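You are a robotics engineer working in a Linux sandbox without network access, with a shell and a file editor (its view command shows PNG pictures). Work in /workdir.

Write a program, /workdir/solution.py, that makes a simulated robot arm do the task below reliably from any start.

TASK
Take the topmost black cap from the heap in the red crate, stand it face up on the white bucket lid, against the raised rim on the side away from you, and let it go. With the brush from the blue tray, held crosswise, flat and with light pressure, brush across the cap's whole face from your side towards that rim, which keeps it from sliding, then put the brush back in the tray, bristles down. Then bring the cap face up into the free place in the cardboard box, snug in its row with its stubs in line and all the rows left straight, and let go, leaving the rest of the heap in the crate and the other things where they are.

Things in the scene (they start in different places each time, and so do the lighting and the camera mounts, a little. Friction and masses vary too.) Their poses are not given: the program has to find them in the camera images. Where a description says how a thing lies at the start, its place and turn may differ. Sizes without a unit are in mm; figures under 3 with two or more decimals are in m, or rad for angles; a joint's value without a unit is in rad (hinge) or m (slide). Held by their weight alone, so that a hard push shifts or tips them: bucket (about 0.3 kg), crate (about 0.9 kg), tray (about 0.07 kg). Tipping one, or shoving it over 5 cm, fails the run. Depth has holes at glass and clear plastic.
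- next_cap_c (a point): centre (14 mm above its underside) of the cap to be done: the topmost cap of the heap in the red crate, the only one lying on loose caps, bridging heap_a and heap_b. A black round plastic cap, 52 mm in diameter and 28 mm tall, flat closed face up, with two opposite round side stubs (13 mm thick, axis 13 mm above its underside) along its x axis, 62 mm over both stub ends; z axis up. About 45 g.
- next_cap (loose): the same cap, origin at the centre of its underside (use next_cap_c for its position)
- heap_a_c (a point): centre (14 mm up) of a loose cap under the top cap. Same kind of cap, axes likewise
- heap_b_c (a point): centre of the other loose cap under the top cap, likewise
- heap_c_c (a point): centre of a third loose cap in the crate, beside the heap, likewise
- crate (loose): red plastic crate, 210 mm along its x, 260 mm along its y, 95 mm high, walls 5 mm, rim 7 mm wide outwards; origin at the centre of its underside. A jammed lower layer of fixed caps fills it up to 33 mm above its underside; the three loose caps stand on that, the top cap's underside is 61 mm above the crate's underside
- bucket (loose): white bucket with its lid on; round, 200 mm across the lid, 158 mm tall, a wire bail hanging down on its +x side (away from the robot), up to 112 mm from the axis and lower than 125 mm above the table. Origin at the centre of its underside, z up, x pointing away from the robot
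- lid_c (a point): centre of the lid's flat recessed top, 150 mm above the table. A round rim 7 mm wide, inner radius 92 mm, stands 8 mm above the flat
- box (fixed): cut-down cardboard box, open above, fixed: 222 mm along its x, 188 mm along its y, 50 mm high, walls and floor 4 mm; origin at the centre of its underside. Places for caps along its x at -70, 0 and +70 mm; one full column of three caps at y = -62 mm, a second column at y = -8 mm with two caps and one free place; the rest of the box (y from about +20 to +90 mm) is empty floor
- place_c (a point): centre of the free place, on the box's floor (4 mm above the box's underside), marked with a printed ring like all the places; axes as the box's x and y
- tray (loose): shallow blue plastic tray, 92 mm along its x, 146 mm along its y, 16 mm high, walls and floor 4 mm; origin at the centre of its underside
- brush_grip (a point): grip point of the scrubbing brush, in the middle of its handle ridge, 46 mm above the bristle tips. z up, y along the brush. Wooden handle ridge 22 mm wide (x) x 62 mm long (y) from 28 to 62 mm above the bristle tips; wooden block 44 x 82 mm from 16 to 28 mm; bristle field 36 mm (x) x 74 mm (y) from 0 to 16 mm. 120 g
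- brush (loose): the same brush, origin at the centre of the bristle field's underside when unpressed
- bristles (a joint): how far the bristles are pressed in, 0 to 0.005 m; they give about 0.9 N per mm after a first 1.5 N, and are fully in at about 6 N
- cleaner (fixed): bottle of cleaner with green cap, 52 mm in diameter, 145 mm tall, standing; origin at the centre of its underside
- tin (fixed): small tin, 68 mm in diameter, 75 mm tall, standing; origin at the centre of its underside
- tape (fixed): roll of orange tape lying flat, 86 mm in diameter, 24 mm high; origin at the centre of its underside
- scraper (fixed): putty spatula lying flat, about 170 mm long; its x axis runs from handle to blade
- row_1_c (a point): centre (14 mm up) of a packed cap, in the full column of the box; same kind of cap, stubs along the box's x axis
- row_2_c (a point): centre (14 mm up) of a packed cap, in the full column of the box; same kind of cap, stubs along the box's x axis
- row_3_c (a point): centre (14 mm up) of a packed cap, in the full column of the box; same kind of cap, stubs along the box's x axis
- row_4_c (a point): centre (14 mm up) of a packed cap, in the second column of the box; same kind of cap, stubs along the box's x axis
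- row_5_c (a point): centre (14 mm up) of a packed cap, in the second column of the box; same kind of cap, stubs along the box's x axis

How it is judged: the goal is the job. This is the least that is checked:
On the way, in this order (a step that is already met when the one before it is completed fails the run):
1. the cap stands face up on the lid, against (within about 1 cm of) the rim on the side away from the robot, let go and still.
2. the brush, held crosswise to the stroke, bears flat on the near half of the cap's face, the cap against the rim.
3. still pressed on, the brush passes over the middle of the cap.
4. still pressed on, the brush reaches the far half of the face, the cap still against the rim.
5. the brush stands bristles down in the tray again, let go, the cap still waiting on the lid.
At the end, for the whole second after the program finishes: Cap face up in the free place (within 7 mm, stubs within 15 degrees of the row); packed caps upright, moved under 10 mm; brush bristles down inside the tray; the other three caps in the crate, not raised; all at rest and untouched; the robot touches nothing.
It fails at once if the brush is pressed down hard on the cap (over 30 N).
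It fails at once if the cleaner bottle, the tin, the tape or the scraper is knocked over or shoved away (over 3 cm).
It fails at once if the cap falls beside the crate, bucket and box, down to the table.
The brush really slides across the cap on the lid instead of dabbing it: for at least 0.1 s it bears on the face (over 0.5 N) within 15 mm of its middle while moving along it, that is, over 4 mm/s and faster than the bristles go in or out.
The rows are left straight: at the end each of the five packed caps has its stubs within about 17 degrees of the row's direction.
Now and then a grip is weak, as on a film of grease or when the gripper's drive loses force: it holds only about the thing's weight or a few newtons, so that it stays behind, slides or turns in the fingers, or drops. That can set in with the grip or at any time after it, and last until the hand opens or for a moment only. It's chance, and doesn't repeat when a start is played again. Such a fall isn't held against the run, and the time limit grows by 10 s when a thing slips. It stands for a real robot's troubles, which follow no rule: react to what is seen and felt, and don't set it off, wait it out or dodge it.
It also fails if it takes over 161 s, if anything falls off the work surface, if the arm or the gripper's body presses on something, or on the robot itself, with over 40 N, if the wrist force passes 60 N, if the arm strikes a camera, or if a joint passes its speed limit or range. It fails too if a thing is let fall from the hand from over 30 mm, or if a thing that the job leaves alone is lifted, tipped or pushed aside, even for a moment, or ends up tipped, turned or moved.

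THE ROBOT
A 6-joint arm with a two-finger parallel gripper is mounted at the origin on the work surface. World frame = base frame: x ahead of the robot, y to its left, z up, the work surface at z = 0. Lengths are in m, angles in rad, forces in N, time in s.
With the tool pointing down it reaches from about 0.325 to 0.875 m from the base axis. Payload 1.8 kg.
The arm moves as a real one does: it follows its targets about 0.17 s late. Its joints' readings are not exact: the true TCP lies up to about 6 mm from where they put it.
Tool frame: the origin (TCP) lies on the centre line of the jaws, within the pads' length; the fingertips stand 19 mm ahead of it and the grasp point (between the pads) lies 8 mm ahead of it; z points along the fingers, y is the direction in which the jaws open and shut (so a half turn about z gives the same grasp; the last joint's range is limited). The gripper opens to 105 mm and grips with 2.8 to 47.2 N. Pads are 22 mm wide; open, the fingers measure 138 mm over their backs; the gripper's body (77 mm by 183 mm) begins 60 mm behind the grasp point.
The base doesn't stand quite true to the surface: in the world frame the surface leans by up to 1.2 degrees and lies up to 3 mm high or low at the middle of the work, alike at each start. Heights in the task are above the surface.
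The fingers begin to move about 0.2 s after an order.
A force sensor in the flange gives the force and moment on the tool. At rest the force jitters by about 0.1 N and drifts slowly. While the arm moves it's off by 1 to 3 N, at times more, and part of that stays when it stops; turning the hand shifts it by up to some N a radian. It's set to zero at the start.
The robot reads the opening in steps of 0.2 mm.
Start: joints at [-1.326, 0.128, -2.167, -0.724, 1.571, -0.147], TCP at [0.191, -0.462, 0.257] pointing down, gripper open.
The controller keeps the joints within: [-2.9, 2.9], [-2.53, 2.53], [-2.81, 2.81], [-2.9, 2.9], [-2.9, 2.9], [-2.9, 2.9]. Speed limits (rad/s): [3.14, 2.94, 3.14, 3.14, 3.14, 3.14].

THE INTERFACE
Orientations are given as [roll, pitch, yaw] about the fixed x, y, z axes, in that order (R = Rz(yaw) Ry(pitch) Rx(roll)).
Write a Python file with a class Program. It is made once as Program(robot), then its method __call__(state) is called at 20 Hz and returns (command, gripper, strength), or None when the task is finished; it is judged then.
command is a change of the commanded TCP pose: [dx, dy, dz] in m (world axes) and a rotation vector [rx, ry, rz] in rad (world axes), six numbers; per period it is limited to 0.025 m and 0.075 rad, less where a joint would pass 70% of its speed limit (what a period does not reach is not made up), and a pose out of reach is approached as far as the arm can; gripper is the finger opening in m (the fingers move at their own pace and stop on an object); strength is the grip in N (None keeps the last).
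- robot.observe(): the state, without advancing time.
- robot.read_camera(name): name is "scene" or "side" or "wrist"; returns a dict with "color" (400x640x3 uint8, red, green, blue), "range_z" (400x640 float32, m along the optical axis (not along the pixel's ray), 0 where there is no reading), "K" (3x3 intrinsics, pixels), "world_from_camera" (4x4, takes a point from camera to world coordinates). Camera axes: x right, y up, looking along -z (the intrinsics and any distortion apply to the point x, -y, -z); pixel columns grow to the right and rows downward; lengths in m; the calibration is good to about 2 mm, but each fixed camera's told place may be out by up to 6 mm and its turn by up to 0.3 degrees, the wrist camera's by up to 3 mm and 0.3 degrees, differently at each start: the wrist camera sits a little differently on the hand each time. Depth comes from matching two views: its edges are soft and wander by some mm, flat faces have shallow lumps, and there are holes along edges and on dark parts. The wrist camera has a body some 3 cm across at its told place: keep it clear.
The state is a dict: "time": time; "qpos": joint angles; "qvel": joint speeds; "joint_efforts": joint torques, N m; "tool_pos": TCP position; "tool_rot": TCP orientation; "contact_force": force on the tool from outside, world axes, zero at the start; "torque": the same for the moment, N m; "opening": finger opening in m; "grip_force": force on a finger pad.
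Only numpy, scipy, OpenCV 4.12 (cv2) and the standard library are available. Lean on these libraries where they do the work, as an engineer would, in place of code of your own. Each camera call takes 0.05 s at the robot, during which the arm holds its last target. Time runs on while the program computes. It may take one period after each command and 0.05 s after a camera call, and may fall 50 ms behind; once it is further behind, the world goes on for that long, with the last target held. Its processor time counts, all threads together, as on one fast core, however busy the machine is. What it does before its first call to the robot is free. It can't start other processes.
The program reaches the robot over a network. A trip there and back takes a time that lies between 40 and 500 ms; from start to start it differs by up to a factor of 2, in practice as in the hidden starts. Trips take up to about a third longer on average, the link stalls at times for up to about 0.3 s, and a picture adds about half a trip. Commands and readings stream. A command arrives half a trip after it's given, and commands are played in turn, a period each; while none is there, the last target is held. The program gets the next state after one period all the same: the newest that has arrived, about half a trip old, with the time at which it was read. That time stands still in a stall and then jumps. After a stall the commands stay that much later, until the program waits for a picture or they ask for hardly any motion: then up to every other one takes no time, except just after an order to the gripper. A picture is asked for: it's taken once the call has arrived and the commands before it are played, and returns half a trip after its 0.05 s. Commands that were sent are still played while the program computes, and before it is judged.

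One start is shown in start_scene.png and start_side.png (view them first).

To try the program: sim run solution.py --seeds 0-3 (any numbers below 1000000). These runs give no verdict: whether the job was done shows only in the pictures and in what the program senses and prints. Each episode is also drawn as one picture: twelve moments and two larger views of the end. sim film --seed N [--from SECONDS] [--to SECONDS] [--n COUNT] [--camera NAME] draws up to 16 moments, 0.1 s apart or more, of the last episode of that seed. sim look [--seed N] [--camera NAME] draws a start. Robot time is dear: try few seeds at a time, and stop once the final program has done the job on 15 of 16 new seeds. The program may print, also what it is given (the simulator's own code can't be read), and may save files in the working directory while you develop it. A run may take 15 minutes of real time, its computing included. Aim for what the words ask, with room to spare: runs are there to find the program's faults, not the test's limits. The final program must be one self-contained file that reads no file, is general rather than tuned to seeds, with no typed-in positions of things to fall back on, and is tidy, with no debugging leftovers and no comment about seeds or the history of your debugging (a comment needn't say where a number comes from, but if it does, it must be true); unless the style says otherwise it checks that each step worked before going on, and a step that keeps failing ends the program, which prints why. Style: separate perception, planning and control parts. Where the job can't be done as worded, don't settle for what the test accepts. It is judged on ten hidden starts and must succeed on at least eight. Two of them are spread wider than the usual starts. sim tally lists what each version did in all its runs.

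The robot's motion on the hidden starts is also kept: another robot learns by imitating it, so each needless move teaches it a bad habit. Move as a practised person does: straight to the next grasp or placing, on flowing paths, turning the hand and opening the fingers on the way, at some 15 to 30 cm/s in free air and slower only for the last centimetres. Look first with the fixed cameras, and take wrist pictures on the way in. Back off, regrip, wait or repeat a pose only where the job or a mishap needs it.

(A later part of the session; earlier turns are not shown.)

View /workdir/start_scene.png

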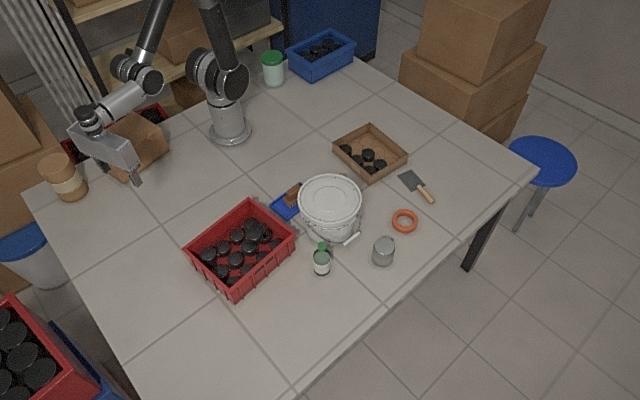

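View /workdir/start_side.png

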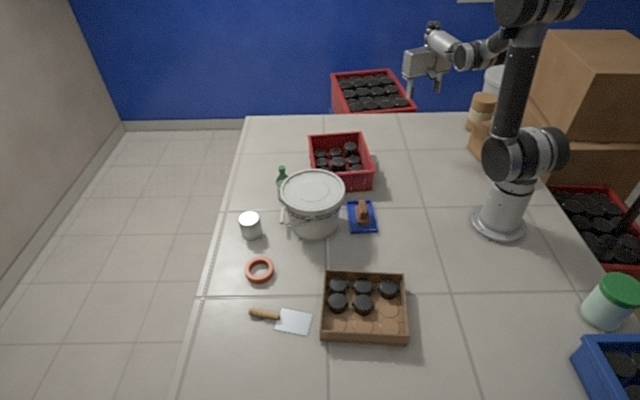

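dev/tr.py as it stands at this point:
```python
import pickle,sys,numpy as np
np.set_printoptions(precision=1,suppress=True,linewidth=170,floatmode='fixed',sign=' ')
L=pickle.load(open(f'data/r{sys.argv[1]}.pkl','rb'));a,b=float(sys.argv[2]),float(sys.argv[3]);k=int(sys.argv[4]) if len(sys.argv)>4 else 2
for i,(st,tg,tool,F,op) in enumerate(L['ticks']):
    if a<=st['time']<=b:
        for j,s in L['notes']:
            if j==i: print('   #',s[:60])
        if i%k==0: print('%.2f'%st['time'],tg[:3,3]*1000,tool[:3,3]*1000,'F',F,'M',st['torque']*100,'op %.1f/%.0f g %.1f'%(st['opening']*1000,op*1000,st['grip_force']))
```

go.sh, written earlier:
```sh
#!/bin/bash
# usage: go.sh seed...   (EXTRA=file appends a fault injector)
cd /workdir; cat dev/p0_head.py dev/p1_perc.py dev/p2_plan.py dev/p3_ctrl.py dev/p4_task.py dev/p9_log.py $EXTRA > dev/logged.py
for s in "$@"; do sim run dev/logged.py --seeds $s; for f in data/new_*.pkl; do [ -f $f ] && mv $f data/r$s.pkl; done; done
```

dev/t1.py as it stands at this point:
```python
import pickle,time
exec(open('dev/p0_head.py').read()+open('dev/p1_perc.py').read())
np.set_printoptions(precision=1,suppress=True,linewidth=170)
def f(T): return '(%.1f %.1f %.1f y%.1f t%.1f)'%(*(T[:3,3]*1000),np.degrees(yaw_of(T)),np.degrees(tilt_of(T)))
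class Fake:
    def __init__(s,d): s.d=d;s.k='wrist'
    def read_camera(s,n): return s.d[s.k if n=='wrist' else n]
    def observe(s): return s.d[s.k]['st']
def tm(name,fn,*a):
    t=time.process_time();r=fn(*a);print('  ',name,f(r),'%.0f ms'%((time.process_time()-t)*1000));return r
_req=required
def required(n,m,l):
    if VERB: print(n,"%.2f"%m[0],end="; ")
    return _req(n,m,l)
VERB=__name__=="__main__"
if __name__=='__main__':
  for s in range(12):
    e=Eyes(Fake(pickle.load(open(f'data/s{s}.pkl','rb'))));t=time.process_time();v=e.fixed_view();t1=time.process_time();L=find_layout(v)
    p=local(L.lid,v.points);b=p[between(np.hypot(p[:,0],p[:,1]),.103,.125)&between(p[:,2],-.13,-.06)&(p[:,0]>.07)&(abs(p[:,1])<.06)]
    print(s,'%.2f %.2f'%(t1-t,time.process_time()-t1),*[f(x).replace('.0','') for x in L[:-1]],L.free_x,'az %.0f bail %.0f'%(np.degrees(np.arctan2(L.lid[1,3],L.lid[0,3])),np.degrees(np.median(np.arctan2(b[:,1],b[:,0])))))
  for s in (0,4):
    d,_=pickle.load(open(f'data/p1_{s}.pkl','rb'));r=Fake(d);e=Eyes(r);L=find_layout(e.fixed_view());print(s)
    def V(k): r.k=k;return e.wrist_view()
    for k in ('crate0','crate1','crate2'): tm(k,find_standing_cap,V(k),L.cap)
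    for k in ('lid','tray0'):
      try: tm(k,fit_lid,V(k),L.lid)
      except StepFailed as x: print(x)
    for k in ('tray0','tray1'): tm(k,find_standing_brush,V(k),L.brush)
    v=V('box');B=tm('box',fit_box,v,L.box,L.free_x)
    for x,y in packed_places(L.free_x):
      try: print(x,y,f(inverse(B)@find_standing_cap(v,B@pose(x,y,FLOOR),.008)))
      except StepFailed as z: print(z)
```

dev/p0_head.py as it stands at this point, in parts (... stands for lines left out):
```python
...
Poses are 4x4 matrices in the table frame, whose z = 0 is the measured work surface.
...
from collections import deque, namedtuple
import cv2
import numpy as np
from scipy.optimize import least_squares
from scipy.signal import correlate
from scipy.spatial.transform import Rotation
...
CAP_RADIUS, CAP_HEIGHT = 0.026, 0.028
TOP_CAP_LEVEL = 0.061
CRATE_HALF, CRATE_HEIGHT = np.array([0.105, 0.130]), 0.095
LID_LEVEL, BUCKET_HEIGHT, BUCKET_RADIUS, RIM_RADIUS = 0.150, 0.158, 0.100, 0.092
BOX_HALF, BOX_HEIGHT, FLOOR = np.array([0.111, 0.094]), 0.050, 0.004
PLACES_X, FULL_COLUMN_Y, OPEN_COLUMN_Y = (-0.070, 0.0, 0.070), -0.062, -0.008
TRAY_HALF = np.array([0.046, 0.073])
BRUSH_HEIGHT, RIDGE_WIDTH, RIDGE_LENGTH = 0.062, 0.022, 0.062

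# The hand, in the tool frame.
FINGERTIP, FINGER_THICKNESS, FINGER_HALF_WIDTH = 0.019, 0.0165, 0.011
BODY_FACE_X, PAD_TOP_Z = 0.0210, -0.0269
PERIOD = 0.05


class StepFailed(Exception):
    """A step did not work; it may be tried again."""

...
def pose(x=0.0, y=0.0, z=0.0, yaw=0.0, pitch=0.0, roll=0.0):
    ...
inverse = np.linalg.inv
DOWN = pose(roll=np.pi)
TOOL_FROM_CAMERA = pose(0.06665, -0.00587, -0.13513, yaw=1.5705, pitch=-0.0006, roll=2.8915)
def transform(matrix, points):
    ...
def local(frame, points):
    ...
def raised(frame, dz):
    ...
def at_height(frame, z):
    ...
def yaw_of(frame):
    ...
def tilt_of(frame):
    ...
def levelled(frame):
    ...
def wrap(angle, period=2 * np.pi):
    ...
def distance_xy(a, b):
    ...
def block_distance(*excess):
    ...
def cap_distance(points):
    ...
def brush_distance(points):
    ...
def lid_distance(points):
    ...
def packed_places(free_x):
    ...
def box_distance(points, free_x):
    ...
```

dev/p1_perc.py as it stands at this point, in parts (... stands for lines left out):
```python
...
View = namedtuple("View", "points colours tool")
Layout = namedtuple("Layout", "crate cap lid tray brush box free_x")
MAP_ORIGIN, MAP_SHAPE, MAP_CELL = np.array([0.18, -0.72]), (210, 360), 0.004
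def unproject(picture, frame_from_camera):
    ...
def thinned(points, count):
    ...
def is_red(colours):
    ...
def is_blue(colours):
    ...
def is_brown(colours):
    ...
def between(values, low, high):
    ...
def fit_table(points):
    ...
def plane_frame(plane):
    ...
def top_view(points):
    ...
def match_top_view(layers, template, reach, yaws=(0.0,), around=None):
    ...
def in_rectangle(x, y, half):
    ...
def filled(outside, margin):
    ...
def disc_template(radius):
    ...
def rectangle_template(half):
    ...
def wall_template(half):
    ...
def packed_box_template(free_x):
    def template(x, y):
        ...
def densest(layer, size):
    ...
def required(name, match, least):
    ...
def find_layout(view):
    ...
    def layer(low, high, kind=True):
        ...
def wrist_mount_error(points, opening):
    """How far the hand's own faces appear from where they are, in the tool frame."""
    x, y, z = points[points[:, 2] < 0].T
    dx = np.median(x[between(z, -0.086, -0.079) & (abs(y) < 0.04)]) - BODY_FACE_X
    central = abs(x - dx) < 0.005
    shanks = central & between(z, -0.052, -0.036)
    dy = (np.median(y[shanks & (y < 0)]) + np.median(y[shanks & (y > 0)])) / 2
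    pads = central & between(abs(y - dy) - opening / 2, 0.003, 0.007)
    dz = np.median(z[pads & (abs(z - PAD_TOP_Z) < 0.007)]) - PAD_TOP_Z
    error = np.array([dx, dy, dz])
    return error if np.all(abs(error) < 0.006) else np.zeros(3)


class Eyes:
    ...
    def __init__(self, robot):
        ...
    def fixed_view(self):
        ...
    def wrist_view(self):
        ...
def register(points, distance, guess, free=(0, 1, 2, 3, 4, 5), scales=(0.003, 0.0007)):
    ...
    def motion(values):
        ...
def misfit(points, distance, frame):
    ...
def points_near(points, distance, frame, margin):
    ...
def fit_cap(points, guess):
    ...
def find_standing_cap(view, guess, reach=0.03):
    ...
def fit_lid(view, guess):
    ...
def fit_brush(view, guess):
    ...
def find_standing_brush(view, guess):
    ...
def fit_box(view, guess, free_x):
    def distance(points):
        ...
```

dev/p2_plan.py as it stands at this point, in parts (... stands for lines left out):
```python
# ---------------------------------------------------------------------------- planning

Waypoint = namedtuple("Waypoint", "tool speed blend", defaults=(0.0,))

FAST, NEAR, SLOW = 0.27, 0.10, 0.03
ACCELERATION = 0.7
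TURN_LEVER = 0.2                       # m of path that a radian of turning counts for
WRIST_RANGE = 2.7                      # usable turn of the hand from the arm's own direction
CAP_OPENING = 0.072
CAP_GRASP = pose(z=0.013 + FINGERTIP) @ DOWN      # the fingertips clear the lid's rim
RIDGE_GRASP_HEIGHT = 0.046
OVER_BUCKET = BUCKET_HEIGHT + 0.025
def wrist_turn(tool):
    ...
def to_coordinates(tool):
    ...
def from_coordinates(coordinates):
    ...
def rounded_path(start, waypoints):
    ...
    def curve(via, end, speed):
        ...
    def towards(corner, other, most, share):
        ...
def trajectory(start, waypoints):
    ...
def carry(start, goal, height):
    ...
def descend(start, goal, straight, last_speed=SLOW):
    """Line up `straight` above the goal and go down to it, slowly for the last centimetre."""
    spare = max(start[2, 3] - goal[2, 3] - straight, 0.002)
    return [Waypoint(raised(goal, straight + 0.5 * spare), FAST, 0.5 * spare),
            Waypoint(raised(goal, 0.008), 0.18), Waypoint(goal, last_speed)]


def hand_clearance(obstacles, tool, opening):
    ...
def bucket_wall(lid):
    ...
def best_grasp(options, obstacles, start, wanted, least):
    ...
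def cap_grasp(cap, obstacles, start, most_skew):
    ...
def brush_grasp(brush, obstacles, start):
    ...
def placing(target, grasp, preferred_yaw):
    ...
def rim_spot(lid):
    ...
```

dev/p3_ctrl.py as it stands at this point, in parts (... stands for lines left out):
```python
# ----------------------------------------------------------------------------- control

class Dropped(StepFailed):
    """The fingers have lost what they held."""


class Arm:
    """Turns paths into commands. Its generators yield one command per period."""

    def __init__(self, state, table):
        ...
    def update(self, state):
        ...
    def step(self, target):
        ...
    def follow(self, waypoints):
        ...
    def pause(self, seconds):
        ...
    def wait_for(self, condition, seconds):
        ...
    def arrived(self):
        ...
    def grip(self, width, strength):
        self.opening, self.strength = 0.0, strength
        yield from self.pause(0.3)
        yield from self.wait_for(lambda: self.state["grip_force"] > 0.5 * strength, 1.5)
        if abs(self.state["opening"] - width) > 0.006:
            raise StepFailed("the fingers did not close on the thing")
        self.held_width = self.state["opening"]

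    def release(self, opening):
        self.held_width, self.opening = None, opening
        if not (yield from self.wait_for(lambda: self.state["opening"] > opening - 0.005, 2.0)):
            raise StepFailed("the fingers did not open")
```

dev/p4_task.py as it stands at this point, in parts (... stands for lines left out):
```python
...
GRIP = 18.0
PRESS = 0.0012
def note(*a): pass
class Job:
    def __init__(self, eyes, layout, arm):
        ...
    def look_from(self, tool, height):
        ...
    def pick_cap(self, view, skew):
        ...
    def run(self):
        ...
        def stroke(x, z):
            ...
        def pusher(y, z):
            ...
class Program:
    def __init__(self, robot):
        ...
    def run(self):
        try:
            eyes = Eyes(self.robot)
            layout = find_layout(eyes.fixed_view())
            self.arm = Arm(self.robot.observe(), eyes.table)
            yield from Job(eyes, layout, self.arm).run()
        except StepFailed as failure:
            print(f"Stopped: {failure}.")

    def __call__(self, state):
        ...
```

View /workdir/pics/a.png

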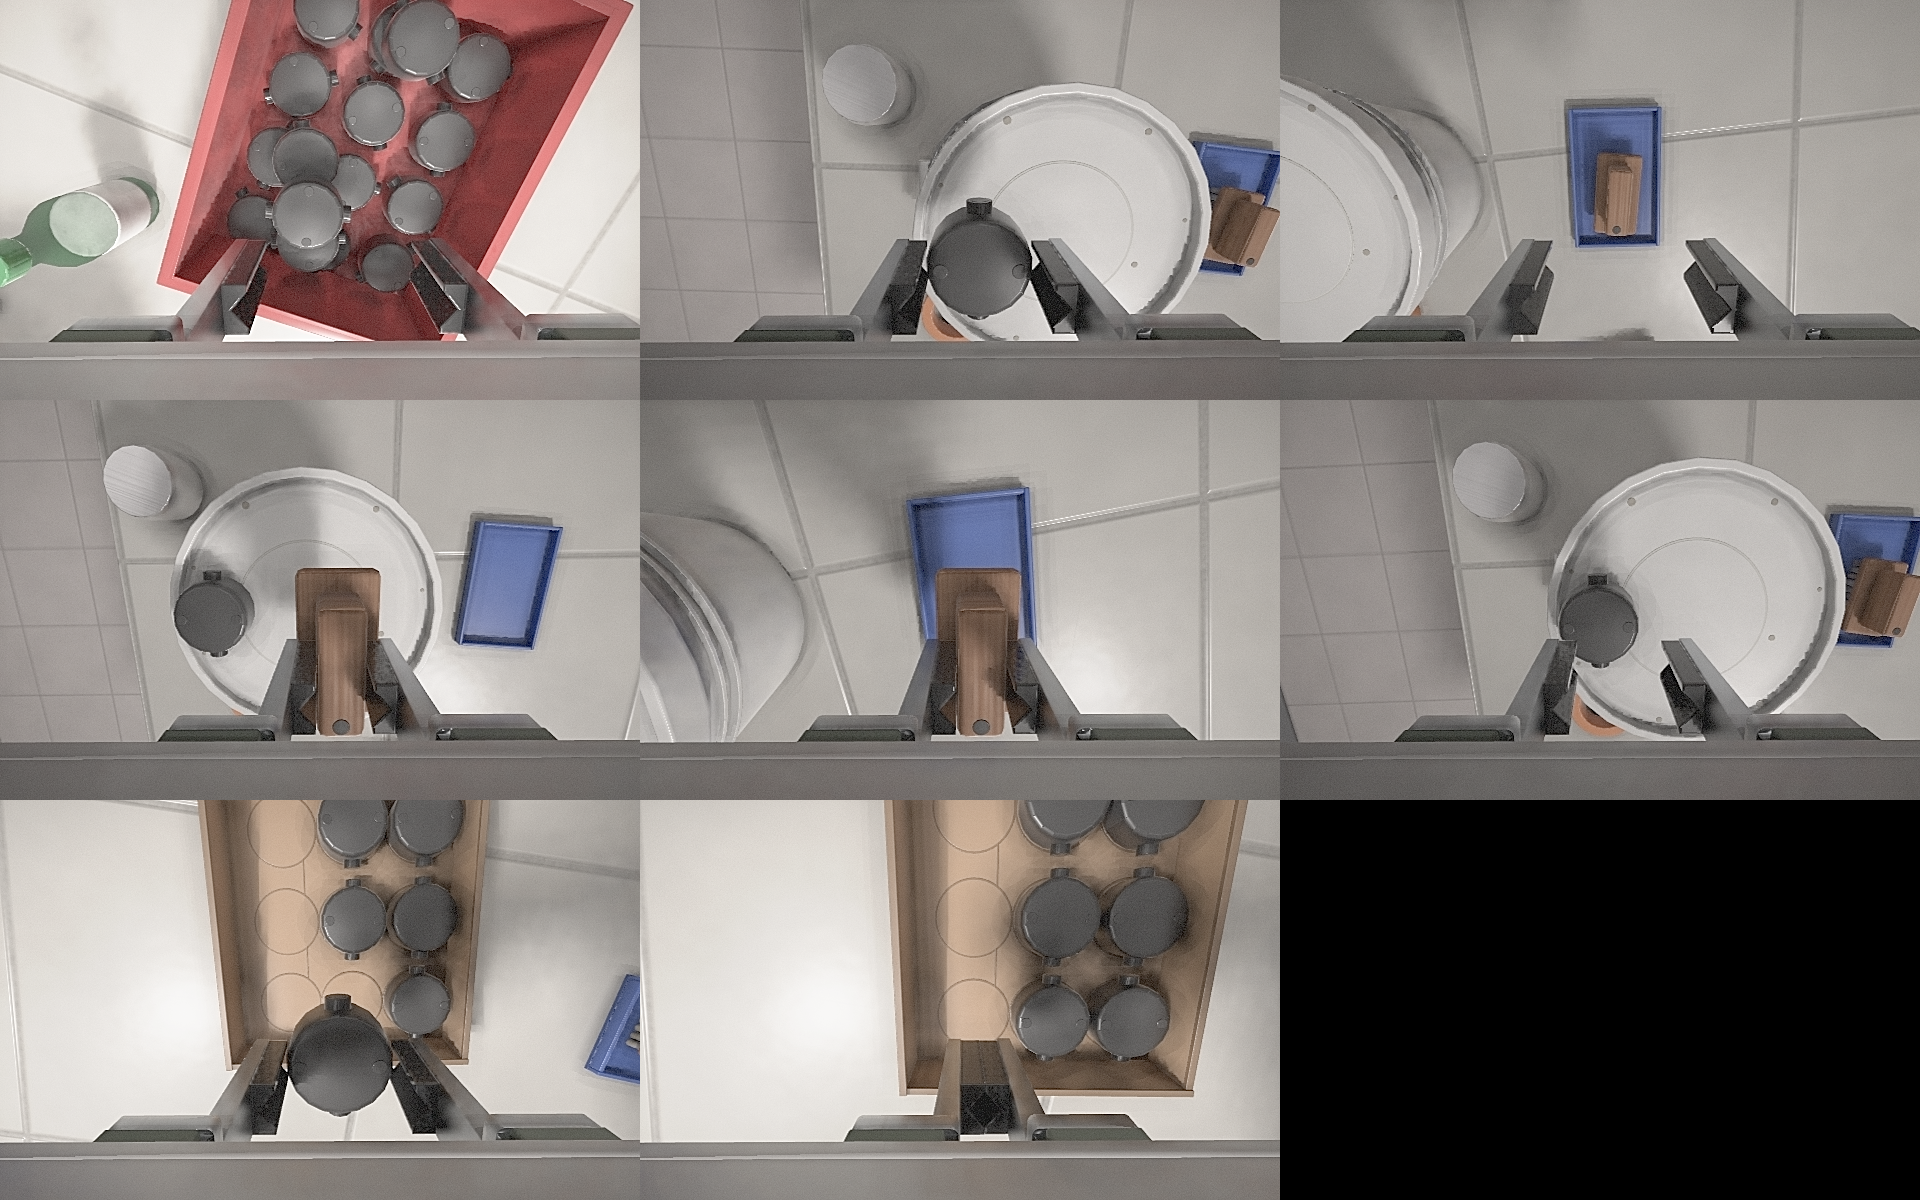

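```bash
cd /workdir; python3 dev/tr.py 0 19.3 24.2 1 | cut -c1-125; cat > dev/dyn.py <<'E'
import pickle,numpy as np
np.set_printoptions(precision=3,suppress=True,linewidth=170)
L=pickle.load(open('data/r0.pkl','rb'))
# lateral deviation from the commanded path against the reading's own velocity and acceleration
T=np.array([t[0]['time'] for t in L['ticks']]);P=np.array([t[2][:3,3] for t in L['ticks']]);C=np.array([t[1][:3,3] for t in L['ticks']])
for a,b in ((5.6,6.3),(14.9,16.1),(26.8,27.9),(31.4,32.2),(36.5,37.7)):
    k=(T>a)&(T<b);print(np.c_[T[k],(P[k]-C[k][-3])*1000].T.round(1))
E
python3 dev/dyn.py
```

```text
19.32 [ 761.8   65.7  232.3] [ 705.3   64.3  244.7] F [ 2.1 -1.0 -2.0] M [-2.0 -0.2  0.5] op 21.9/0 g 18.0
19.39 [ 761.9   65.7  230.2] [ 708.8   64.1  245.3] F [ 1.9 -1.0 -1.7] M [-4.1 -2.1  0.7] op 21.9/0 g 18.0
19.43 [ 761.9   65.7  229.5] [ 712.2   64.0  245.4] F [ 1.7 -0.5 -1.3] M [-0.6 -0.2  0.0] op 21.9/0 g 18.0
19.48 [ 761.9   65.7  229.0] [ 717.6   63.9  245.5] F [ 1.4 -1.0 -1.9] M [-1.6 -0.1 -0.9] op 21.9/0 g 18.0
19.50 [ 761.9   65.7  228.5] [ 719.8   63.9  245.6] F [ 1.9 -0.8 -1.4] M [-1.9 -0.6 -0.6] op 21.9/0 g 18.0
19.55 [ 761.9   65.7  228.0] [ 727.0   63.8  245.3] F [ 2.2 -1.2 -2.0] M [-0.0 -6.2  0.5] op 21.9/0 g 18.0
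19.64 [ 761.9   65.7  227.5] [ 740.9   63.6  243.5] F [ 2.7 -0.2 -1.2] M [ -1.7 -11.3  -0.9] op 21.9/0 g 18.0
19.69 [ 761.9   65.7  227.0] [ 747.4   63.6  241.7] F [ 3.1 -1.4 -1.9] M [ -1.8 -12.7  -0.7] op 21.9/0 g 18.0
19.74 [ 761.9   65.7  226.5] [ 752.6   63.5  239.6] F [ 2.5 -1.1 -1.4] M [  0.2 -14.0   0.1] op 21.9/0 g 18.0
19.77 [ 761.9   65.7  226.0] [ 755.3   63.5  238.1] F [ 3.0 -1.0 -1.4] M [ -3.1 -13.5  -0.2] op 21.9/0 g 18.0
19.82 [ 761.9   65.7  225.7] [ 757.9   63.5  235.9] F [ 2.7 -1.5 -1.1] M [ -3.8 -14.0  -1.8] op 21.9/0 g 18.0
19.88 [ 761.9   65.7  225.5] [ 759.9   63.5  232.8] F [ 2.3 -1.4 -2.1] M [ -2.2 -13.5   0.8] op 21.9/0 g 18.0
19.93 [ 761.9   65.7  225.2] [ 760.4   63.6  230.6] F [ 2.9 -1.2 -1.6] M [ -2.7 -11.5  -0.1] op 21.9/0 g 18.0
   # 20.0 pressed
19.98 [ 761.9   65.7  225.2] [ 760.6   63.6  229.4] F [ 2.7 -1.3 -1.8] M [-0.5 -9.4 -0.3] op 21.9/0 g 18.0
20.04 [ 761.9   65.7  225.2] [ 760.8   63.6  229.0] F [ 2.6 -0.8 -1.1] M [-1.4 -9.9 -1.5] op 21.9/0 g 18.0
20.09 [ 761.9   65.7  225.2] [ 760.8   63.6  229.0] F [ 2.7 -0.8 -1.2] M [ -2.1 -11.1  -1.2] op 21.9/0 g 18.0
20.13 [ 761.9   65.7  225.2] [ 760.8   63.6  228.9] F [ 2.6 -0.8 -1.1] M [-0.3 -9.3  0.2] op 21.9/0 g 18.0
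20.19 [ 761.9   65.7  225.2] [ 761.0   63.6  228.7] F [ 2.8 -0.9 -1.3] M [-0.6 -9.1  0.6] op 21.9/0 g 18.0
20.24 [ 761.9   65.7  225.2] [ 761.6   63.6  228.8] F [ 2.5 -1.0 -1.2] M [ -0.4 -10.3  -0.0] op 21.9/0 g 18.0
20.29 [ 761.9   65.7  225.2] [ 761.9   63.5  228.6] F [ 2.7 -1.1 -1.4] M [-1.3 -9.4  0.0] op 21.9/0 g 18.0
20.34 [ 761.9   65.7  225.2] [ 762.2   63.6  228.3] F [ 2.9 -1.4 -1.4] M [-2.6 -9.4  0.4] op 21.9/0 g 18.0
20.39 [ 761.9   65.7  225.2] [ 762.5   63.5  228.0] F [ 2.7 -1.2 -1.2] M [-2.2 -9.8 -0.3] op 21.9/0 g 18.0
20.43 [ 761.9   65.7  225.2] [ 762.7   63.6  227.9] F [ 3.0 -1.3 -1.5] M [ -2.9 -10.5   0.5] op 21.9/0 g 18.0
20.49 [ 761.9   65.7  225.2] [ 762.9   63.6  227.7] F [ 2.5 -1.2 -1.8] M [-0.6 -9.5 -1.0] op 21.9/0 g 18.0
20.54 [ 761.9   65.7  225.2] [ 763.0   63.6  227.6] F [ 2.8 -1.2 -1.3] M [-1.8 -9.8 -0.4] op 21.9/0 g 18.0
20.59 [ 761.9   65.7  225.2] [ 763.1   63.6  227.6] F [ 3.4 -1.2 -1.6] M [-1.9 -9.3  0.3] op 21.9/0 g 18.0
20.62 [ 761.9   65.7  225.2] [ 763.1   63.6  227.6] F [ 2.8 -0.8 -1.7] M [-2.8 -9.7 -0.6] op 21.9/0 g 18.0
20.69 [ 761.9   65.7  225.2] [ 763.2   63.6  227.7] F [ 3.2 -1.2 -1.2] M [-2.2 -9.3  0.4] op 21.9/0 g 18.0
20.74 [ 761.9   65.7  225.2] [ 763.2   63.6  227.7] F [ 2.7 -1.1 -1.8] M [-3.0 -8.7 -0.0] op 21.9/0 g 18.0
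20.79 [ 761.9   65.7  225.2] [ 763.2   63.6  227.7] F [ 3.0 -1.3 -1.7] M [-1.5 -9.8 -0.1] op 21.9/0 g 18.0
20.84 [ 761.9   65.7  225.2] [ 763.3   63.6  227.7] F [ 3.0 -1.3 -1.5] M [ -2.7 -10.5   0.2] op 21.9/0 g 18.0
20.89 [ 761.9   65.7  225.2] [ 763.3   63.6  227.7] F [ 2.8 -1.3 -1.5] M [-2.1 -9.3  0.3] op 21.9/0 g 18.0
20.94 [ 761.9   65.7  225.2] [ 763.3   63.6  227.8] F [ 2.9 -1.3 -1.5] M [-2.1 -9.8  0.6] op 21.9/0 g 18.0
20.99 [ 761.9   65.7  225.2] [ 763.3   63.6  227.8] F [ 2.8 -1.0 -1.6] M [-1.8 -9.7  0.7] op 21.9/0 g 18.0
21.04 [ 761.9   65.7  225.2] [ 763.3   63.7  227.8] F [ 2.6 -1.4 -1.5] M [ -4.4 -11.0   0.1] op 21.9/0 g 18.0
21.09 [ 761.9   65.7  225.2] [ 763.1   64.3  227.5] F [ 3.3 -1.2 -1.3] M [ -0.6 -11.2  -0.9] op 21.9/0 g 18.0
21.14 [ 761.9   65.7  225.2] [ 762.6   64.8  227.0] F [ 2.5 -0.8 -1.3] M [ 0.1 -8.8 -2.1] op 21.9/0 g 18.0
   # 21.2 stroke
21.19 [ 762.6   65.7  225.2] [ 762.4   65.2  226.7] F [ 3.0 -1.3 -0.7] M [ -3.9 -10.9  -0.4] op 21.9/0 g 18.0
21.24 [ 763.9   65.7  225.2] [ 762.4   65.3  226.7] F [ 2.7 -1.3 -0.4] M [ -5.0 -11.7  -1.8] op 21.9/0 g 18.0
21.27 [ 765.4   65.7  225.2] [ 762.3   65.3  226.7] F [ 2.8 -1.0 -0.3] M [ -3.9 -10.6  -0.9] op 21.9/0 g 18.0
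21.31 [ 766.9   65.7  225.2] [ 762.3   65.4  226.7] F [ 2.6 -1.3 -0.5] M [ -4.2 -12.3  -0.2] op 21.9/0 g 18.0
21.39 [ 768.4   65.7  225.2] [ 762.3   65.4  226.6] F [ 2.9 -1.3  0.4] M [ -3.4 -18.2  -0.9] op 21.9/0 g 18.0
21.44 [ 769.8   65.7  225.2] [ 762.3   65.4  226.6] F [ 2.9 -1.0  0.6] M [ -2.2 -18.6  -0.9] op 21.9/0 g 18.0
21.47 [ 771.3   65.7  225.2] [ 762.3   65.4  226.6] F [ 2.8 -1.2  0.1] M [ -1.7 -19.9   0.3] op 21.9/0 g 18.0
21.52 [ 772.8   65.7  225.2] [ 762.2   65.4  226.5] F [ 3.2 -0.6  0.3] M [ -0.6 -20.7  -1.0] op 21.9/0 g 18.0
21.57 [ 774.3   65.7  225.2] [ 762.2   65.4  226.5] F [ 3.3 -0.8  0.4] M [  1.5 -21.7  -0.3] op 21.9/0 g 18.0
21.62 [ 775.7   65.7  225.2] [ 762.2   65.4  226.4] F [ 3.0 -1.0  0.3] M [  2.7 -22.3  -0.1] op 21.9/0 g 18.0
21.69 [ 777.2   65.7  225.2] [ 762.2   65.4  226.4] F [ 2.8 -0.9  1.1] M [  0.7 -15.4  -0.3] op 21.9/0 g 18.0
21.74 [ 778.7   65.7  225.2] [ 762.2   65.4  225.7] F [ 3.2 -1.1  1.4] M [  1.7 -25.5   0.1] op 21.9/0 g 18.0
21.78 [ 780.2   65.7  225.2] [ 762.1   65.4  224.5] F [ 3.3 -0.7  2.2] M [ -1.8 -24.2   0.2] op 21.9/0 g 18.0
21.84 [ 781.6   65.7  225.2] [ 763.3   65.4  223.8] F [ 1.9 -0.8  2.6] M [ 4.1  9.1  1.3] op 21.9/0 g 18.0
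21.88 [ 783.1   65.7  225.2] [ 765.0   65.4  224.3] F [ 2.1 -1.2  2.8] M [ 1.4  0.5  0.8] op 21.9/0 g 18.0
21.93 [ 784.6   65.7  225.2] [ 766.9   65.4  224.8] F [ 2.1 -1.0  2.6] M [ 2.7  1.9  0.3] op 21.9/0 g 18.0
21.98 [ 786.1   65.7  225.2] [ 768.4   65.4  224.9] F [ 1.5 -1.0  1.7] M [ 1.6  3.8  0.3] op 21.9/0 g 18.0
22.03 [ 787.5   65.7  225.2] [ 769.9   65.4  224.9] F [ 1.8 -0.8  1.9] M [ 0.8  2.5 -0.3] op 21.9/0 g 18.0
22.09 [ 789.0   65.7  225.2] [ 771.7   65.4  225.1] F [ 1.9 -1.1  1.6] M [ 0.8  1.6  1.1] op 21.9/0 g 18.0
22.14 [ 790.5   65.7  225.2] [ 773.3   65.4  225.3] F [ 2.3 -0.9  1.2] M [ 1.6  2.0  1.2] op 21.9/0 g 18.0
22.19 [ 792.0   65.7  225.2] [ 774.8   65.4  225.4] F [ 2.1 -0.7  0.8] M [ 0.4  1.2  0.3] op 21.9/0 g 18.0
22.24 [ 793.4   65.7  225.2] [ 776.3   65.4  225.5] F [ 1.6 -0.8  1.1] M [ 1.2  2.5 -0.3] op 21.9/0 g 18.0
22.28 [ 794.9   65.7  225.2] [ 777.5   65.4  225.6] F [ 2.0 -0.9  0.8] M [ 0.1  1.9 -0.1] op 21.9/0 g 18.0
22.32 [ 796.4   65.7  225.2] [ 778.8   65.4  225.7] F [ 2.1 -0.8  0.8] M [-0.7  1.5  0.0] op 21.9/0 g 18.0
22.39 [ 797.9   65.7  225.2] [ 780.7   65.4  225.8] F [ 1.8 -0.9  0.6] M [-1.3  0.2  0.8] op 21.9/0 g 18.0
22.43 [ 799.2   65.7  225.2] [ 782.0   65.4  225.8] F [ 2.3 -0.5  1.0] M [-1.3  0.4  0.6] op 21.9/0 g 18.0
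22.48 [ 799.9   65.7  225.2] [ 783.5   65.4  225.8] F [ 1.7 -1.3  0.9] M [-0.3  2.3  0.5] op 21.9/0 g 18.0
22.51 [ 799.9   65.7  225.2] [ 784.2   65.4  225.9] F [ 1.9 -0.7  0.9] M [-0.4  1.0  0.3] op 21.9/0 g 18.0
22.57 [ 799.9   65.7  225.2] [ 785.9   65.4  225.9] F [ 2.1 -1.3  0.9] M [-0.4  0.9  0.5] op 21.9/0 g 18.0
22.62 [ 799.9   65.7  225.2] [ 787.7   65.4  225.9] F [ 1.8 -1.4  0.5] M [-0.4  2.7  0.3] op 21.9/0 g 18.0
22.68 [ 799.9   65.7  225.2] [ 789.2   65.4  226.0] F [ 1.9 -1.7  0.3] M [-1.8  1.3  0.1] op 21.9/0 g 18.0
22.73 [ 799.9   65.7  225.2] [ 790.6   65.4  226.0] F [ 1.8 -1.3  0.3] M [-0.2  2.8  0.3] op 21.9/0 g 18.0
22.79 [ 799.9   65.7  225.2] [ 792.6   65.4  226.0] F [ 2.2 -0.8  0.2] M [ 0.6  1.8 -0.2] op 21.9/0 g 18.0
22.83 [ 799.9   65.7  225.2] [ 793.8   65.4  226.0] F [ 2.4 -0.4  0.7] M [ 0.5  3.3  0.2] op 21.9/0 g 18.0
22.88 [ 799.9   65.7  225.2] [ 795.1   65.4  226.0] F [ 2.0 -0.3  0.5] M [ 0.5  1.2  1.3] op 21.9/0 g 18.0
22.94 [ 799.9   65.7  225.2] [ 797.0   65.4  226.0] F [ 2.0 -0.6  0.8] M [-0.8  2.2  1.7] op 21.9/0 g 18.0
22.99 [ 799.9   65.7  225.2] [ 798.2   65.4  225.8] F [ 1.8 -0.8  0.6] M [-2.0  3.2  0.0] op 21.9/0 g 18.0
23.04 [ 799.9   65.7  225.2] [ 799.0   65.4  225.6] F [ 2.2 -1.2  0.9] M [-0.8  4.4 -0.8] op 21.9/0 g 18.0
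23.06 [ 799.9   65.7  225.2] [ 799.2   65.4  225.6] F [ 1.7 -1.5  1.0] M [-0.9  4.2 -0.8] op 21.9/0 g 18.0
   # 23.1 lift
23.11 [ 799.9   65.7  226.1] [ 799.6   65.4  225.5] F [ 2.0 -1.2  0.9] M [-1.6  4.9  1.1] op 21.9/0 g 18.0
23.16 [ 799.9   65.7  228.7] [ 799.8   65.4  225.6] F [ 1.6 -1.1  0.9] M [-1.6  5.2 -0.7] op 21.9/0 g 18.0
23.20 [ 799.9   65.7  233.0] [ 799.9   65.4  225.8] F [ 1.6 -1.0  0.7] M [ 0.4  3.2  0.9] op 21.9/0 g 18.0
23.28 [ 799.9   65.7  236.9] [ 799.9   65.4  226.0] F [ 1.9 -1.2  0.6] M [-2.3  3.5 -0.2] op 21.9/0 g 18.0
23.33 [ 799.3   65.8  239.6] [ 799.9   65.4  226.0] F [ 1.9 -0.9  0.4] M [-1.9  3.8  1.8] op 21.9/0 g 18.0
23.39 [ 796.7   66.0  242.1] [ 800.0   65.4  226.0] F [ 1.7 -0.9  0.1] M [ 0.9  3.7  0.9] op 21.9/0 g 18.0
23.43 [ 791.8   66.5  244.3] [ 800.0   65.3  226.0] F [ 1.9 -0.9  0.5] M [ 0.7  5.3  0.2] op 21.9/0 g 18.0
23.48 [ 785.0   67.1  246.1] [ 800.0   65.4  226.0] F [ 2.0 -1.4  0.4] M [-2.7  4.1  0.3] op 21.9/0 g 18.0
23.52 [ 776.3   67.9  247.6] [ 800.0   65.4  226.0] F [ 1.8 -0.9  0.6] M [-0.6  4.9 -0.9] op 21.9/0 g 18.0
23.59 [ 765.8   68.8  248.7] [ 800.0   65.3  226.1] F [ 2.3 -1.0  0.5] M [ 0.4  2.8 -0.6] op 21.9/0 g 18.0
23.64 [ 753.7   69.9  249.5] [ 800.0   65.4  226.2] F [ 1.9 -1.1  0.3] M [-1.4 -0.0 -1.7] op 21.9/0 g 18.0
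23.68 [ 740.4   71.1  250.0] [ 799.9   65.3  226.3] F [ 2.5 -0.8  0.4] M [  0.9 -18.7   0.5] op 21.9/0 g 18.0
23.73 [ 727.1   72.3  250.2] [ 799.7   65.3  226.5] F [ 2.3 -1.2 -1.2] M [-3.3 -9.9 -0.1] op 21.9/0 g 18.0
23.79 [ 713.8   73.5  250.2] [ 799.3   65.2  227.0] F [ 2.7 -0.8 -1.7] M [ -1.0 -10.3  -0.8] op 21.9/0 g 18.0
23.81 [ 700.5   74.7  250.2] [ 799.2   65.2  227.2] F [ 2.9 -0.8 -2.3] M [ -1.8 -11.2   1.2] op 21.9/0 g 18.0
23.87 [ 687.2   75.9  250.2] [ 798.5   65.2  229.1] F [ 2.3 -0.8 -3.0] M [-2.1 -8.8 -0.3] op 21.9/0 g 18.0
23.94 [ 673.9   77.1  250.2] [ 797.7   65.1  236.7] F [ 5.4 -1.0  0.1] M [ -1.7 -24.2   1.2] op 21.9/0 g 18.0
23.99 [ 660.6   78.3  250.2] [ 793.6   65.0  240.6] F [ 3.5 -1.2 -1.2] M [ -2.4 -17.3  -1.2] op 21.9/0 g 18.0
24.04 [ 647.3   79.5  250.2] [ 787.4   65.0  243.0] F [ 2.9 -0.8 -2.1] M [ -6.9 -16.2  -0.4] op 21.9/0 g 18.0
24.06 [ 634.0   80.7  250.2] [ 785.1   65.1  243.8] F [ 3.2 -1.3 -2.3] M [ -7.2 -15.7   0.4] op 21.9/0 g 18.0
24.06 [ 620.7   81.9  250.2] [ 785.1   65.1  243.8] F [ 3.2 -1.3 -2.3] M [ -7.2 -15.7   0.4] op 21.9/0 g 18.0
24.06 [ 607.4   83.1  250.2] [ 785.1   65.1  243.8] F [ 3.2 -1.3 -2.3] M [ -7.2 -15.7   0.4] op 21.9/0 g 18.0
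24.06 [ 594.1   84.3  250.2] [ 785.1   65.1  243.8] F [ 3.2 -1.3 -2.3] M [ -7.2 -15.7   0.4] op 21.9/0 g 18.0
24.06 [ 580.8   85.5  250.2] [ 785.1   65.1  243.8] F [ 3.2 -1.3 -2.3] M [ -7.2 -15.7   0.4] op 21.9/0 g 18.0
[[ 5.6  5.7  5.7  5.8  5.8  5.9  5.9  6.   6.   6.1  6.1  6.2  6.2  6.3]
 [-0.7 -0.1  0.4  1.5  2.6  3.1  2.6  2.1  1.4  0.9  0.7  0.5  0.5  0.6]
 [-1.4 -1.7 -1.9 -2.4 -2.9 -3.1 -2.7 -2.1 -1.5 -1.  -0.7 -0.6 -0.4 -0.5]
 [54.  51.9 49.9 44.1 40.2 33.7 24.8 17.7 11.7  7.2  4.1  2.7  1.6  1.5]]
[[ 14.9  15.   15.   15.1  15.1  15.2  15.2  15.3  15.3  15.4  15.4  15.5  15.5  15.6  15.6  15.7  15.7  15.8  15.8  15.9  15.9  16.   16.   16.1]
 [ -3.3  -2.4  -1.6  -1.2   0.3   0.6   0.6   0.5   0.4   0.4   0.4   0.4   0.4   0.1  -0.7  -1.1  -1.7  -2.   -2.2  -2.3  -2.1  -1.7  -1.5  -1.5]
 [ -4.1  -3.5  -2.9  -2.6  -1.5  -1.2  -0.8  -0.6  -0.5  -0.3  -0.2  -0.1   0.    0.2   0.3   0.3   0.4   0.4   0.4   0.5   0.5   0.5   0.5   0.5]
 [133.6 129.2 124.4 121.1 107.5 101.1  87.4  79.2  69.8  60.9  53.7  43.7  36.6  28.2  18.2  14.    8.8   5.6   2.8   0.6   0.4   0.6   0.9   0.9]]
[[26.8 26.9 26.9 26.9 26.9 26.9 26.9 27.2 27.2 27.3 27.3 27.4 27.4 27.5 27.5 27.6 27.6 27.7 27.7 27.8 27.8 27.9]
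 [ 1.   1.3  1.4  1.4  1.4  1.4  1.4 -1.4 -1.8 -1.7 -1.5 -1.  -0.4 -0.2 -0.2 -0.4 -0.9 -1.3 -1.5 -1.3 -1.1 -1.1]
 [ 0.1  0.3  0.4  0.4  0.4  0.4  0.4  0.9  0.9  1.   1.   1.   1.   1.   1.   1.   1.   0.7  0.3 -0.1 -0.3 -0.4]
 [57.1 51.1 48.1 45.9 45.9 45.9 45.9 12.   7.5  5.8  5.6  6.   6.5  6.5  5.3  4.3  2.6  1.2  0.4  0.2  0.4  0.4]]
[[31.4 31.5 31.5 31.6 31.6 31.7 31.7 31.8 31.8 31.8 31.8 31.8 32.  32.1 32.1 32.2]
 [-0.2 -0.2  0.6  2.1  2.5  1.9  1.2  0.4  0.1  0.1  0.1  0.1 -0.   0.1  0.3  0.3]
 [-0.3 -0.4 -0.4 -0.5 -0.7 -0.7 -0.7 -0.7 -0.7 -0.7 -0.7 -0.7 -0.7 -0.7 -0.7 -0.7]
 [50.5 49.3 48.4 47.  40.2 32.6 24.6 15.1 11.2 11.2 11.2 11.2  1.5  1.1  1.3  1.3]]
[[36.6 36.6 36.7 36.7 36.7 36.8 36.8 36.9 36.9 37.  37.1 37.1 37.2 37.2 37.3 37.3 37.4 37.4 37.5 37.5 37.6 37.6 37.6 37.7]
 [-0.1 -0.4 -0.6 -0.9 -1.1 -1.5 -2.2 -3.1 -3.9 -5.1 -5.7 -6.  -5.8 -5.2 -3.6 -2.7 -1.8 -1.3 -0.9 -0.6 -0.3 -0.1  0.   0.1]
 [-0.1  0.5  0.9  1.1  1.3  1.3  1.2  0.8  0.4 -0.2 -0.4 -0.4 -0.2  0.2  0.9  0.8  0.4 -0.  -0.3 -0.4 -0.4 -0.4 -0.4 -0.4]
 [84.6 77.5 69.3 61.9 55.9 46.7 34.6 25.8 19.2 10.7  6.5  4.   2.7  2.5  2.3  1.9  1.   0.5  0.3  0.3  0.3  0.4  0.5  0.6]]
```

```bash
cd /workdir; python3 - <<'E'
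import re
s=open('dev/p0_head.py').read()
s=s.replace("0.0210, -0.0269","0.0228, -0.0269");open('dev/p0_head.py','w').write(s)
s=open('dev/p1_perc.py').read()
s=s.replace("central = abs(x - dx) < 0.005","central = abs(x - dx - 0.001) < 0.005").replace("np.all(abs(error) < 0.006)","np.all(abs(error) < 0.008)");open('dev/p1_perc.py','w').write(s)
s=open('dev/p2_plan.py').read()
s=s.replace("ACCELERATION = 0.7","ACCELERATION = 0.55")
s=s.replace("Waypoint(raised(goal, 0.008), 0.18)","Waypoint(raised(goal, 0.008), 0.15)")
s+='''def stroke(face, x, z):
    """The brush crosswise over the cap's face, x along the stroke and z above the face."""
    return face @ pose(x=x, z=z)


def packing_spot(box, free_x, short):
    """The cap in line with its row, `short` of the free place on the empty side."""
    return box @ pose(free_x, OPEN_COLUMN_Y - 0.0015 + short, FLOOR)


def pusher(cap, gap, height):
    """The shut fingers' back `gap` behind the cap, on its +y side, their tips at `height`."""
    return cap @ pose(y=CAP_RADIUS + FINGER_THICKNESS + gap, z=height + FINGERTIP) @ DOWN


'''
open('dev/p2_plan.py','w').write(s)
s=open('dev/p3_ctrl.py').read()
a=s.index('    def release')
s=s[:a]+'''    def release(self, opening):
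        yield from self.pause(0.15)
        self.held_width, self.opening = None, opening
        yield from self.pause(0.3)

    def pressing(self, waypoints, start, force):
        """Follow a path that lands and goes on along +x, from x = start with the given force.

        Readings come late, so each is compared with the correction that was in effect at its x.
        Returns the x and the pressing force of all readings since the landing began.
        """
        path = trajectory(self.target, waypoints)
        level, began = path[-1][2, 3], self.state["time"]
        sent_x, sent_shift, shift = [], [], 0.0

        def felt():
            x, z, push = np.transpose([(tool[0, 3], tool[2, 3], f[2])
                                       for time, tool, f in self.history if time >= began])
            return x, push - np.median(push[z > min(level + 0.005, z.max() - 1e-6)][-12:])

        for target in path:
            x, push = felt()
            if x[-1] > start:
                then = np.interp(x[-3:].mean(), sent_x, sent_shift)
                wanted = np.clip(then + 0.6 * (push[-3:].mean() - force) / BRISTLE_STIFFNESS,
                                 -0.003, 0.003)
                shift += np.clip(wanted - shift, -0.0002, 0.0002)
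            sent_x.append(target[0, 3])
            sent_shift.append(shift)
            yield from self.step(raised(target, shift))
        return felt


'''
s=s.replace("class Dropped","BRISTLE_STIFFNESS = 900.0\n\n\nclass Dropped")
open('dev/p3_ctrl.py','w').write(s)
E
cat > dev/p4_task.py <<'E'
# -------------------------------------------------------------------------------- task

GRIP = 18.0
PRESS_DEPTH, PRESS_FORCE = 0.0017, 2.5
STROKE_START, STROKE_END = -0.023, 0.022
PUSH_LENGTH = 0.025


def note(*a): pass


class Job:
    def __init__(self, eyes, layout, arm):
        self.eyes, self.layout, self.arm = eyes, layout, arm
        self.lid, self.cap, self.brush, self.box = layout.lid, layout.cap, layout.brush, layout.box

    def look_from(self, tool, height):
        yield from self.arm.follow(carry(self.arm.target, tool, height))
        return self.eyes.wrist_view()

    def pick_cap(self, view, skew):
        arm = self.arm
        self.cap = find_standing_cap(view, self.cap)
        inner = local(self.cap, view.points)
        around = view.points[between(np.hypot(inner[:, 0], inner[:, 1]), 0.035, 0.12) & (inner[:, 2] > 0.011)]
        tool, arm.opening = cap_grasp(self.cap, thinned(around, 3000), arm.target, skew)
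        note('cap', self.cap, 'tool', tool, hand_clearance(around, tool, arm.opening))
        yield from arm.follow(descend(arm.target, tool, 0.03, 0.06))
        yield from arm.grip(0.052, GRIP)
        return inverse(arm.tool) @ self.cap

    def run(self):
        try:
            yield from self.nominal()
        except StepFailed as e:
            note('FAILED', e, self.arm.tool)
            self.arm.held_width=None
            yield from self.arm.pause(.3)
            self.eyes.wrist_view()
            v=yield from self.look_from(at_height(self.arm.tool,.27),.27)
            self.eyes.fixed_view()

    def nominal(self):
        arm = self.arm
        arm.opening = CAP_OPENING
        view = yield from self.look_from(pose(*self.cap[:2, 3], 0.165, yaw=yaw_of(self.layout.crate)) @ DOWN, 0.165)
        grasp = yield from self.pick_cap(view, 0.5)
        note('crate', inverse(self.layout.crate)@self.cap, self.eyes.mount_error.round(4))
        tool = raised(placing(rim_spot(self.lid), grasp, -np.pi / 2), 0.04)
        view = yield from self.look_from(tool, tool[2, 3])
        self.lid = fit_lid(view, self.lid)
        g0=grasp
        grasp = inverse(view.tool) @ fit_cap(view.points, view.tool @ grasp)
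        note('lid', self.lid, 'grasp', DOWN @ g0, DOWN @ grasp)
        self.cap = rim_spot(self.lid)
        tool = placing(raised(self.cap, 0.0003), grasp, yaw_of(arm.target))
        short = pose(x=-0.004) @ tool
        yield from arm.follow(descend(arm.target, raised(short, 0.002), 0.015)[:-1] + [Waypoint(raised(short, 0.001), SLOW, 0.002), Waypoint(tool, 0.015)])
        yield from arm.release(0.066)

        wall = bucket_wall(self.lid)
        tool, opening = brush_grasp(self.brush, wall, arm.target)
        view = yield from self.look_from(at_height(tool, 0.19), 0.225)
        self.brush = find_standing_brush(view, self.brush)
        tool, arm.opening = brush_grasp(self.brush, wall, arm.target)
        note('brush', self.brush, 'tool', tool, hand_clearance(wall, tool, arm.opening))
        yield from arm.follow(descend(arm.target, tool, 0.08, 0.06))
        yield from arm.grip(arm.opening - 0.024, GRIP)
        g0=grasp = inverse(arm.tool) @ self.brush
        face = self.lid @ pose(*local(self.lid, self.cap[:3, 3])[:2], CAP_HEIGHT)
        tool = placing(stroke(face, -0.08, 0.016), grasp, yaw_of(arm.target))
        view = yield from self.look_from(tool, tool[2, 3])
        grasp = inverse(view.tool) @ fit_brush(view, view.tool @ grasp)
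        c0=self.cap
        self.cap = find_standing_cap(view, self.cap)
        note('cap', inverse(self.lid)@self.cap, 'grasp', DOWN@g0, DOWN @ grasp)
        face = self.lid @ pose(*(local(self.lid, self.cap[:3, 3]) + [0, 0, CAP_HEIGHT]))

        def at(x, z):
            return placing(stroke(face, x, z), grasp, yaw_of(arm.target))
        felt = yield from arm.pressing([Waypoint(at(-0.042, 0.007), NEAR), Waypoint(at(STROKE_START, -PRESS_DEPTH), SLOW), Waypoint(at(STROKE_END, -PRESS_DEPTH), 0.025)], at(STROKE_START, 0)[0, 3], PRESS_FORCE)
        x0=at(0,0)[0,3]
        yield from arm.wait_for(lambda: arm.tool[0,3]>x0+.013, 1.5)
        x,p=felt()
        note('stroke', np.interp(np.arange(-.04,.02,.005), x-x0, p).round(1))
        tool = placing(self.brush, grasp, yaw_of(arm.target))
        view = yield from self.look_from(raised(tool, 0.06), arm.target[2, 3] + 0.025)
        grasp = inverse(view.tool) @ fit_brush(view, view.tool @ grasp)
        note('grasp', DOWN @ grasp)
        yield from arm.follow(descend(arm.target, placing(self.brush, grasp, yaw_of(arm.target)), 0.03))
        yield from arm.release(arm.held_width + 0.02)

        tool = raised(placing(self.cap, inverse(CAP_GRASP), -np.pi / 2), 0.05)
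        view = yield from self.look_from(tool, tool[2, 3])
        note('lid', fit_lid(view, self.lid))
        arm.opening = CAP_OPENING
        g0=grasp = yield from self.pick_cap(view, 0.1)
        free_x = self.layout.free_x
        inward = pose(x=-0.08 * free_x, y=0.003)
        tool = placing(packing_spot(self.box, free_x, PUSH_LENGTH) @ inward, grasp, 0.0)
        view = yield from self.look_from(raised(tool, 0.09), arm.target[2, 3] + 0.035)
        self.box = fit_box(view, self.box, free_x)
        grasp = inverse(view.tool) @ fit_cap(view.points, view.tool @ grasp)
        note('box', self.box, free_x, 'grasp', DOWN@g0, DOWN @ grasp)
        self.cap = packing_spot(self.box, free_x, PUSH_LENGTH)
        tool = placing(self.cap, grasp, yaw_of(arm.target))
        above = placing(self.cap @ inward, grasp, yaw_of(arm.target))
        yield from arm.follow([Waypoint(raised(above, 0.06), FAST, 0.015), Waypoint(raised(above, 0.02), NEAR, 0.005), Waypoint(raised(tool, 0.004), 0.05), Waypoint(tool, 0.02)])
        yield from arm.release(0.057)

        place = packing_spot(self.box, free_x, 0.0)
        yield from arm.follow([Waypoint(raised(arm.target, 0.028), NEAR)])
        arm.opening = 0.0
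        yield from arm.follow([Waypoint(pusher(self.cap, 0.006, 0.04), 0.15, 0.006), Waypoint(pusher(self.cap, 0.006, 0.009), NEAR, 0.003), Waypoint(pusher(place, 0, 0.009), SLOW)])
        yield from arm.pause(0.1)
        yield from arm.follow([Waypoint(pusher(place, 0.01, 0.012), NEAR, 0.008), Waypoint(pusher(place, 0.015, 0.09), FAST)])
        view = self.eyes.wrist_view()
        box = fit_box(view, self.box, free_x)
        note('box', box, 'cap', inverse(box) @ find_standing_cap(view, box @ pose(free_x, -0.008, FLOOR), 0.02))


class Program:
    def __init__(self, robot):
        self.robot = robot
        self.arm = None
        self.steps = self.run()

    def run(self):
        try:
            eyes = Eyes(self.robot)
            layout = find_layout(eyes.fixed_view())
            self.arm = Arm(self.robot.observe(), eyes.table)
            yield from Job(eyes, layout, self.arm).run()
        except StepFailed as failure:
            print(f"Stopped: {failure}.")

    def __call__(self, state):
        if self.arm:
            self.arm.update(state)
        return next(self.steps, None)
E
dev/go.sh 4 2 5 10
```

```text
seed 4: ran (14.07 s, 0.36 s of it while the program computed)
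  peaks (forces smoothed over 0.04 s; joint_speed as a share of its limit): {'wrist_N': 1.02, 'joint_speed': 0.26}
  printed:
    3.8 cap (509.8 -250.0 56.2 y5.2 t0.5) tool (510.1 -250.1 88.2 y5.2 t0.5) 0.0128
    6.7 crate (-11.6 63.6 56.2 y-0.8 t0.5) [-0.0005  0.0006  0.0023]
    7.7 FAILED the hand lost its grip (507.8 -249.0 109.6 y5.2 t0.9)
seed 4 drawn, picture: /workdir/pics/film_17_4.png
1 run
seed 2: ran (13.71 s, 0.23 s of it while the program computed)
  peaks (forces smoothed over 0.04 s; joint_speed as a share of its limit): {'wrist_N': 7.69, 'joint_speed': 0.28}
  printed:
    3.4 cap (473.1 -338.4 59.1 y17.1 t0.7) tool (473.5 -338.4 91.1 y17.1 t0.7) 0.0200
    6.5 crate (-23.9 47.3 59.1 y23.1 t0.7) [-0.0035  0.0008  0.0007]
    7.6 FAILED the hand lost its grip (471.0 -336.6 116.1 y17.1 t1.1)
seed 2 drawn, picture: /workdir/pics/film_18_2.png
1 run
seed 5: ran (40.26 s, 0.53 s of it while the program computed)
  peaks (forces smoothed over 0.04 s; joint_speed as a share of its limit): {'wrist_N': 9.54, 'joint_speed': 0.45}
  printed:
    3.7 cap (485.7 -197.4 54.5 y75.9 t0.2) tool (485.8 -197.5 86.5 y75.9 t0.2) 0.0048
    7.4 crate (-18.3 50.6 54.5 y75.9 t0.2) [0.0007 0.0014 0.0019]
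    11.0 lid (581.4 139.2 143.5 y0.0 t0.2) grasp (0.6 1.4 -34.2 y-0.1 t0.2) (0.5 0.1 -33.8 y0.8 t0.1)
    15.0 brush (433.4 18.5 -2.0 y4.5 t0.4) tool (433.2 16.7 51.8 y-85.5 t11.6) 0.0197
    20.0 cap (64.1 1.5 -0.7 y-90.3 t0.1) grasp (8.6 1.1 -54.3 y90.0 t11.3) (9.0 -0.6 -53.3 y89.7 t11.0)
    24.2 stroke [-0.3 -0.   0.   2.1  2.8  2.6  3.2  3.1  2.8  2.7  2.7  3. ]
    26.4 grasp (9.0 -0.8 -53.3 y89.9 t11.0)
    30.6 lid (581.7 139.4 143.5 y0.0 t0.2)
    30.6 cap (644.9 140.7 142.6 y-90.4 t0.3) tool (644.9 140.6 174.6 y-90.4 t0.3) inf
    34.1 FAILED the hand lost its grip (640.5 141.5 195.9 y-88.9 t0.3)
seed 5 drawn, picture: /workdir/pics/film_19_5.png
1 run
seed 10: ran (43.95 s, 0.82 s of it while the program computed)
  peaks (forces smoothed over 0.04 s; joint_speed as a share of its limit): {'wrist_N': 9.21, 'joint_speed': 0.41}
  printed:
    3.4 cap (486.4 -350.5 56.5 y-7.5 t0.4) tool (486.4 -350.7 88.5 y-7.5 t0.4) 0.0198
    6.1 crate (42.9 41.2 56.5 y-13.5 t0.4) [-0.0029 -0.0013  0.0014]
    8.7 lid (593.4 -116.2 145.0 y0.0 t0.1) grasp (-1.6 0.1 -34.2 y-0.1 t0.3) (-1.3 0.2 -34.2 y-0.5 t0.4)
    13.1 brush (411.1 124.5 -0.3 y3.6 t0.1) tool (411.0 124.6 53.7 y-86.4 t0.1) 0.1258
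    18.4 cap (65.8 -1.1 -0.4 y-90.5 t0.3) grasp (0.5 2.3 -54.9 y90.0 t0.2) (1.4 0.9 -54.7 y90.8 t0.2)
    22.7 stroke [-0.  -0.2  0.4  1.5  2.2  2.3  2.   2.9  2.5  3.   2.2  2.6]
    25.4 grasp (1.3 1.2 -54.7 y91.7 t0.2)
    29.9 lid (593.5 -116.0 145.0 y0.0 t0.1)
    29.9 cap (659.0 -117.1 144.2 y-91.8 t0.1) tool (659.1 -117.1 176.2 y-91.8 t0.1) 0.0621
    35.5 box (595.5 388.7 -7.1 y-4.0 t0.4) 0.0000 grasp (-1.2 -0.3 -33.4 y0.0 t0.1) (-1.0 -0.1 -33.5 y1.6 t0.3)
    41.7 box (595.6 388.4 -7.2 y-4.0 t0.5) cap (1.5 -10.3 3.3 y-0.1 t0.4)
seed 10 drawn, picture: /workdir/pics/film_20_10.png
1 run
```

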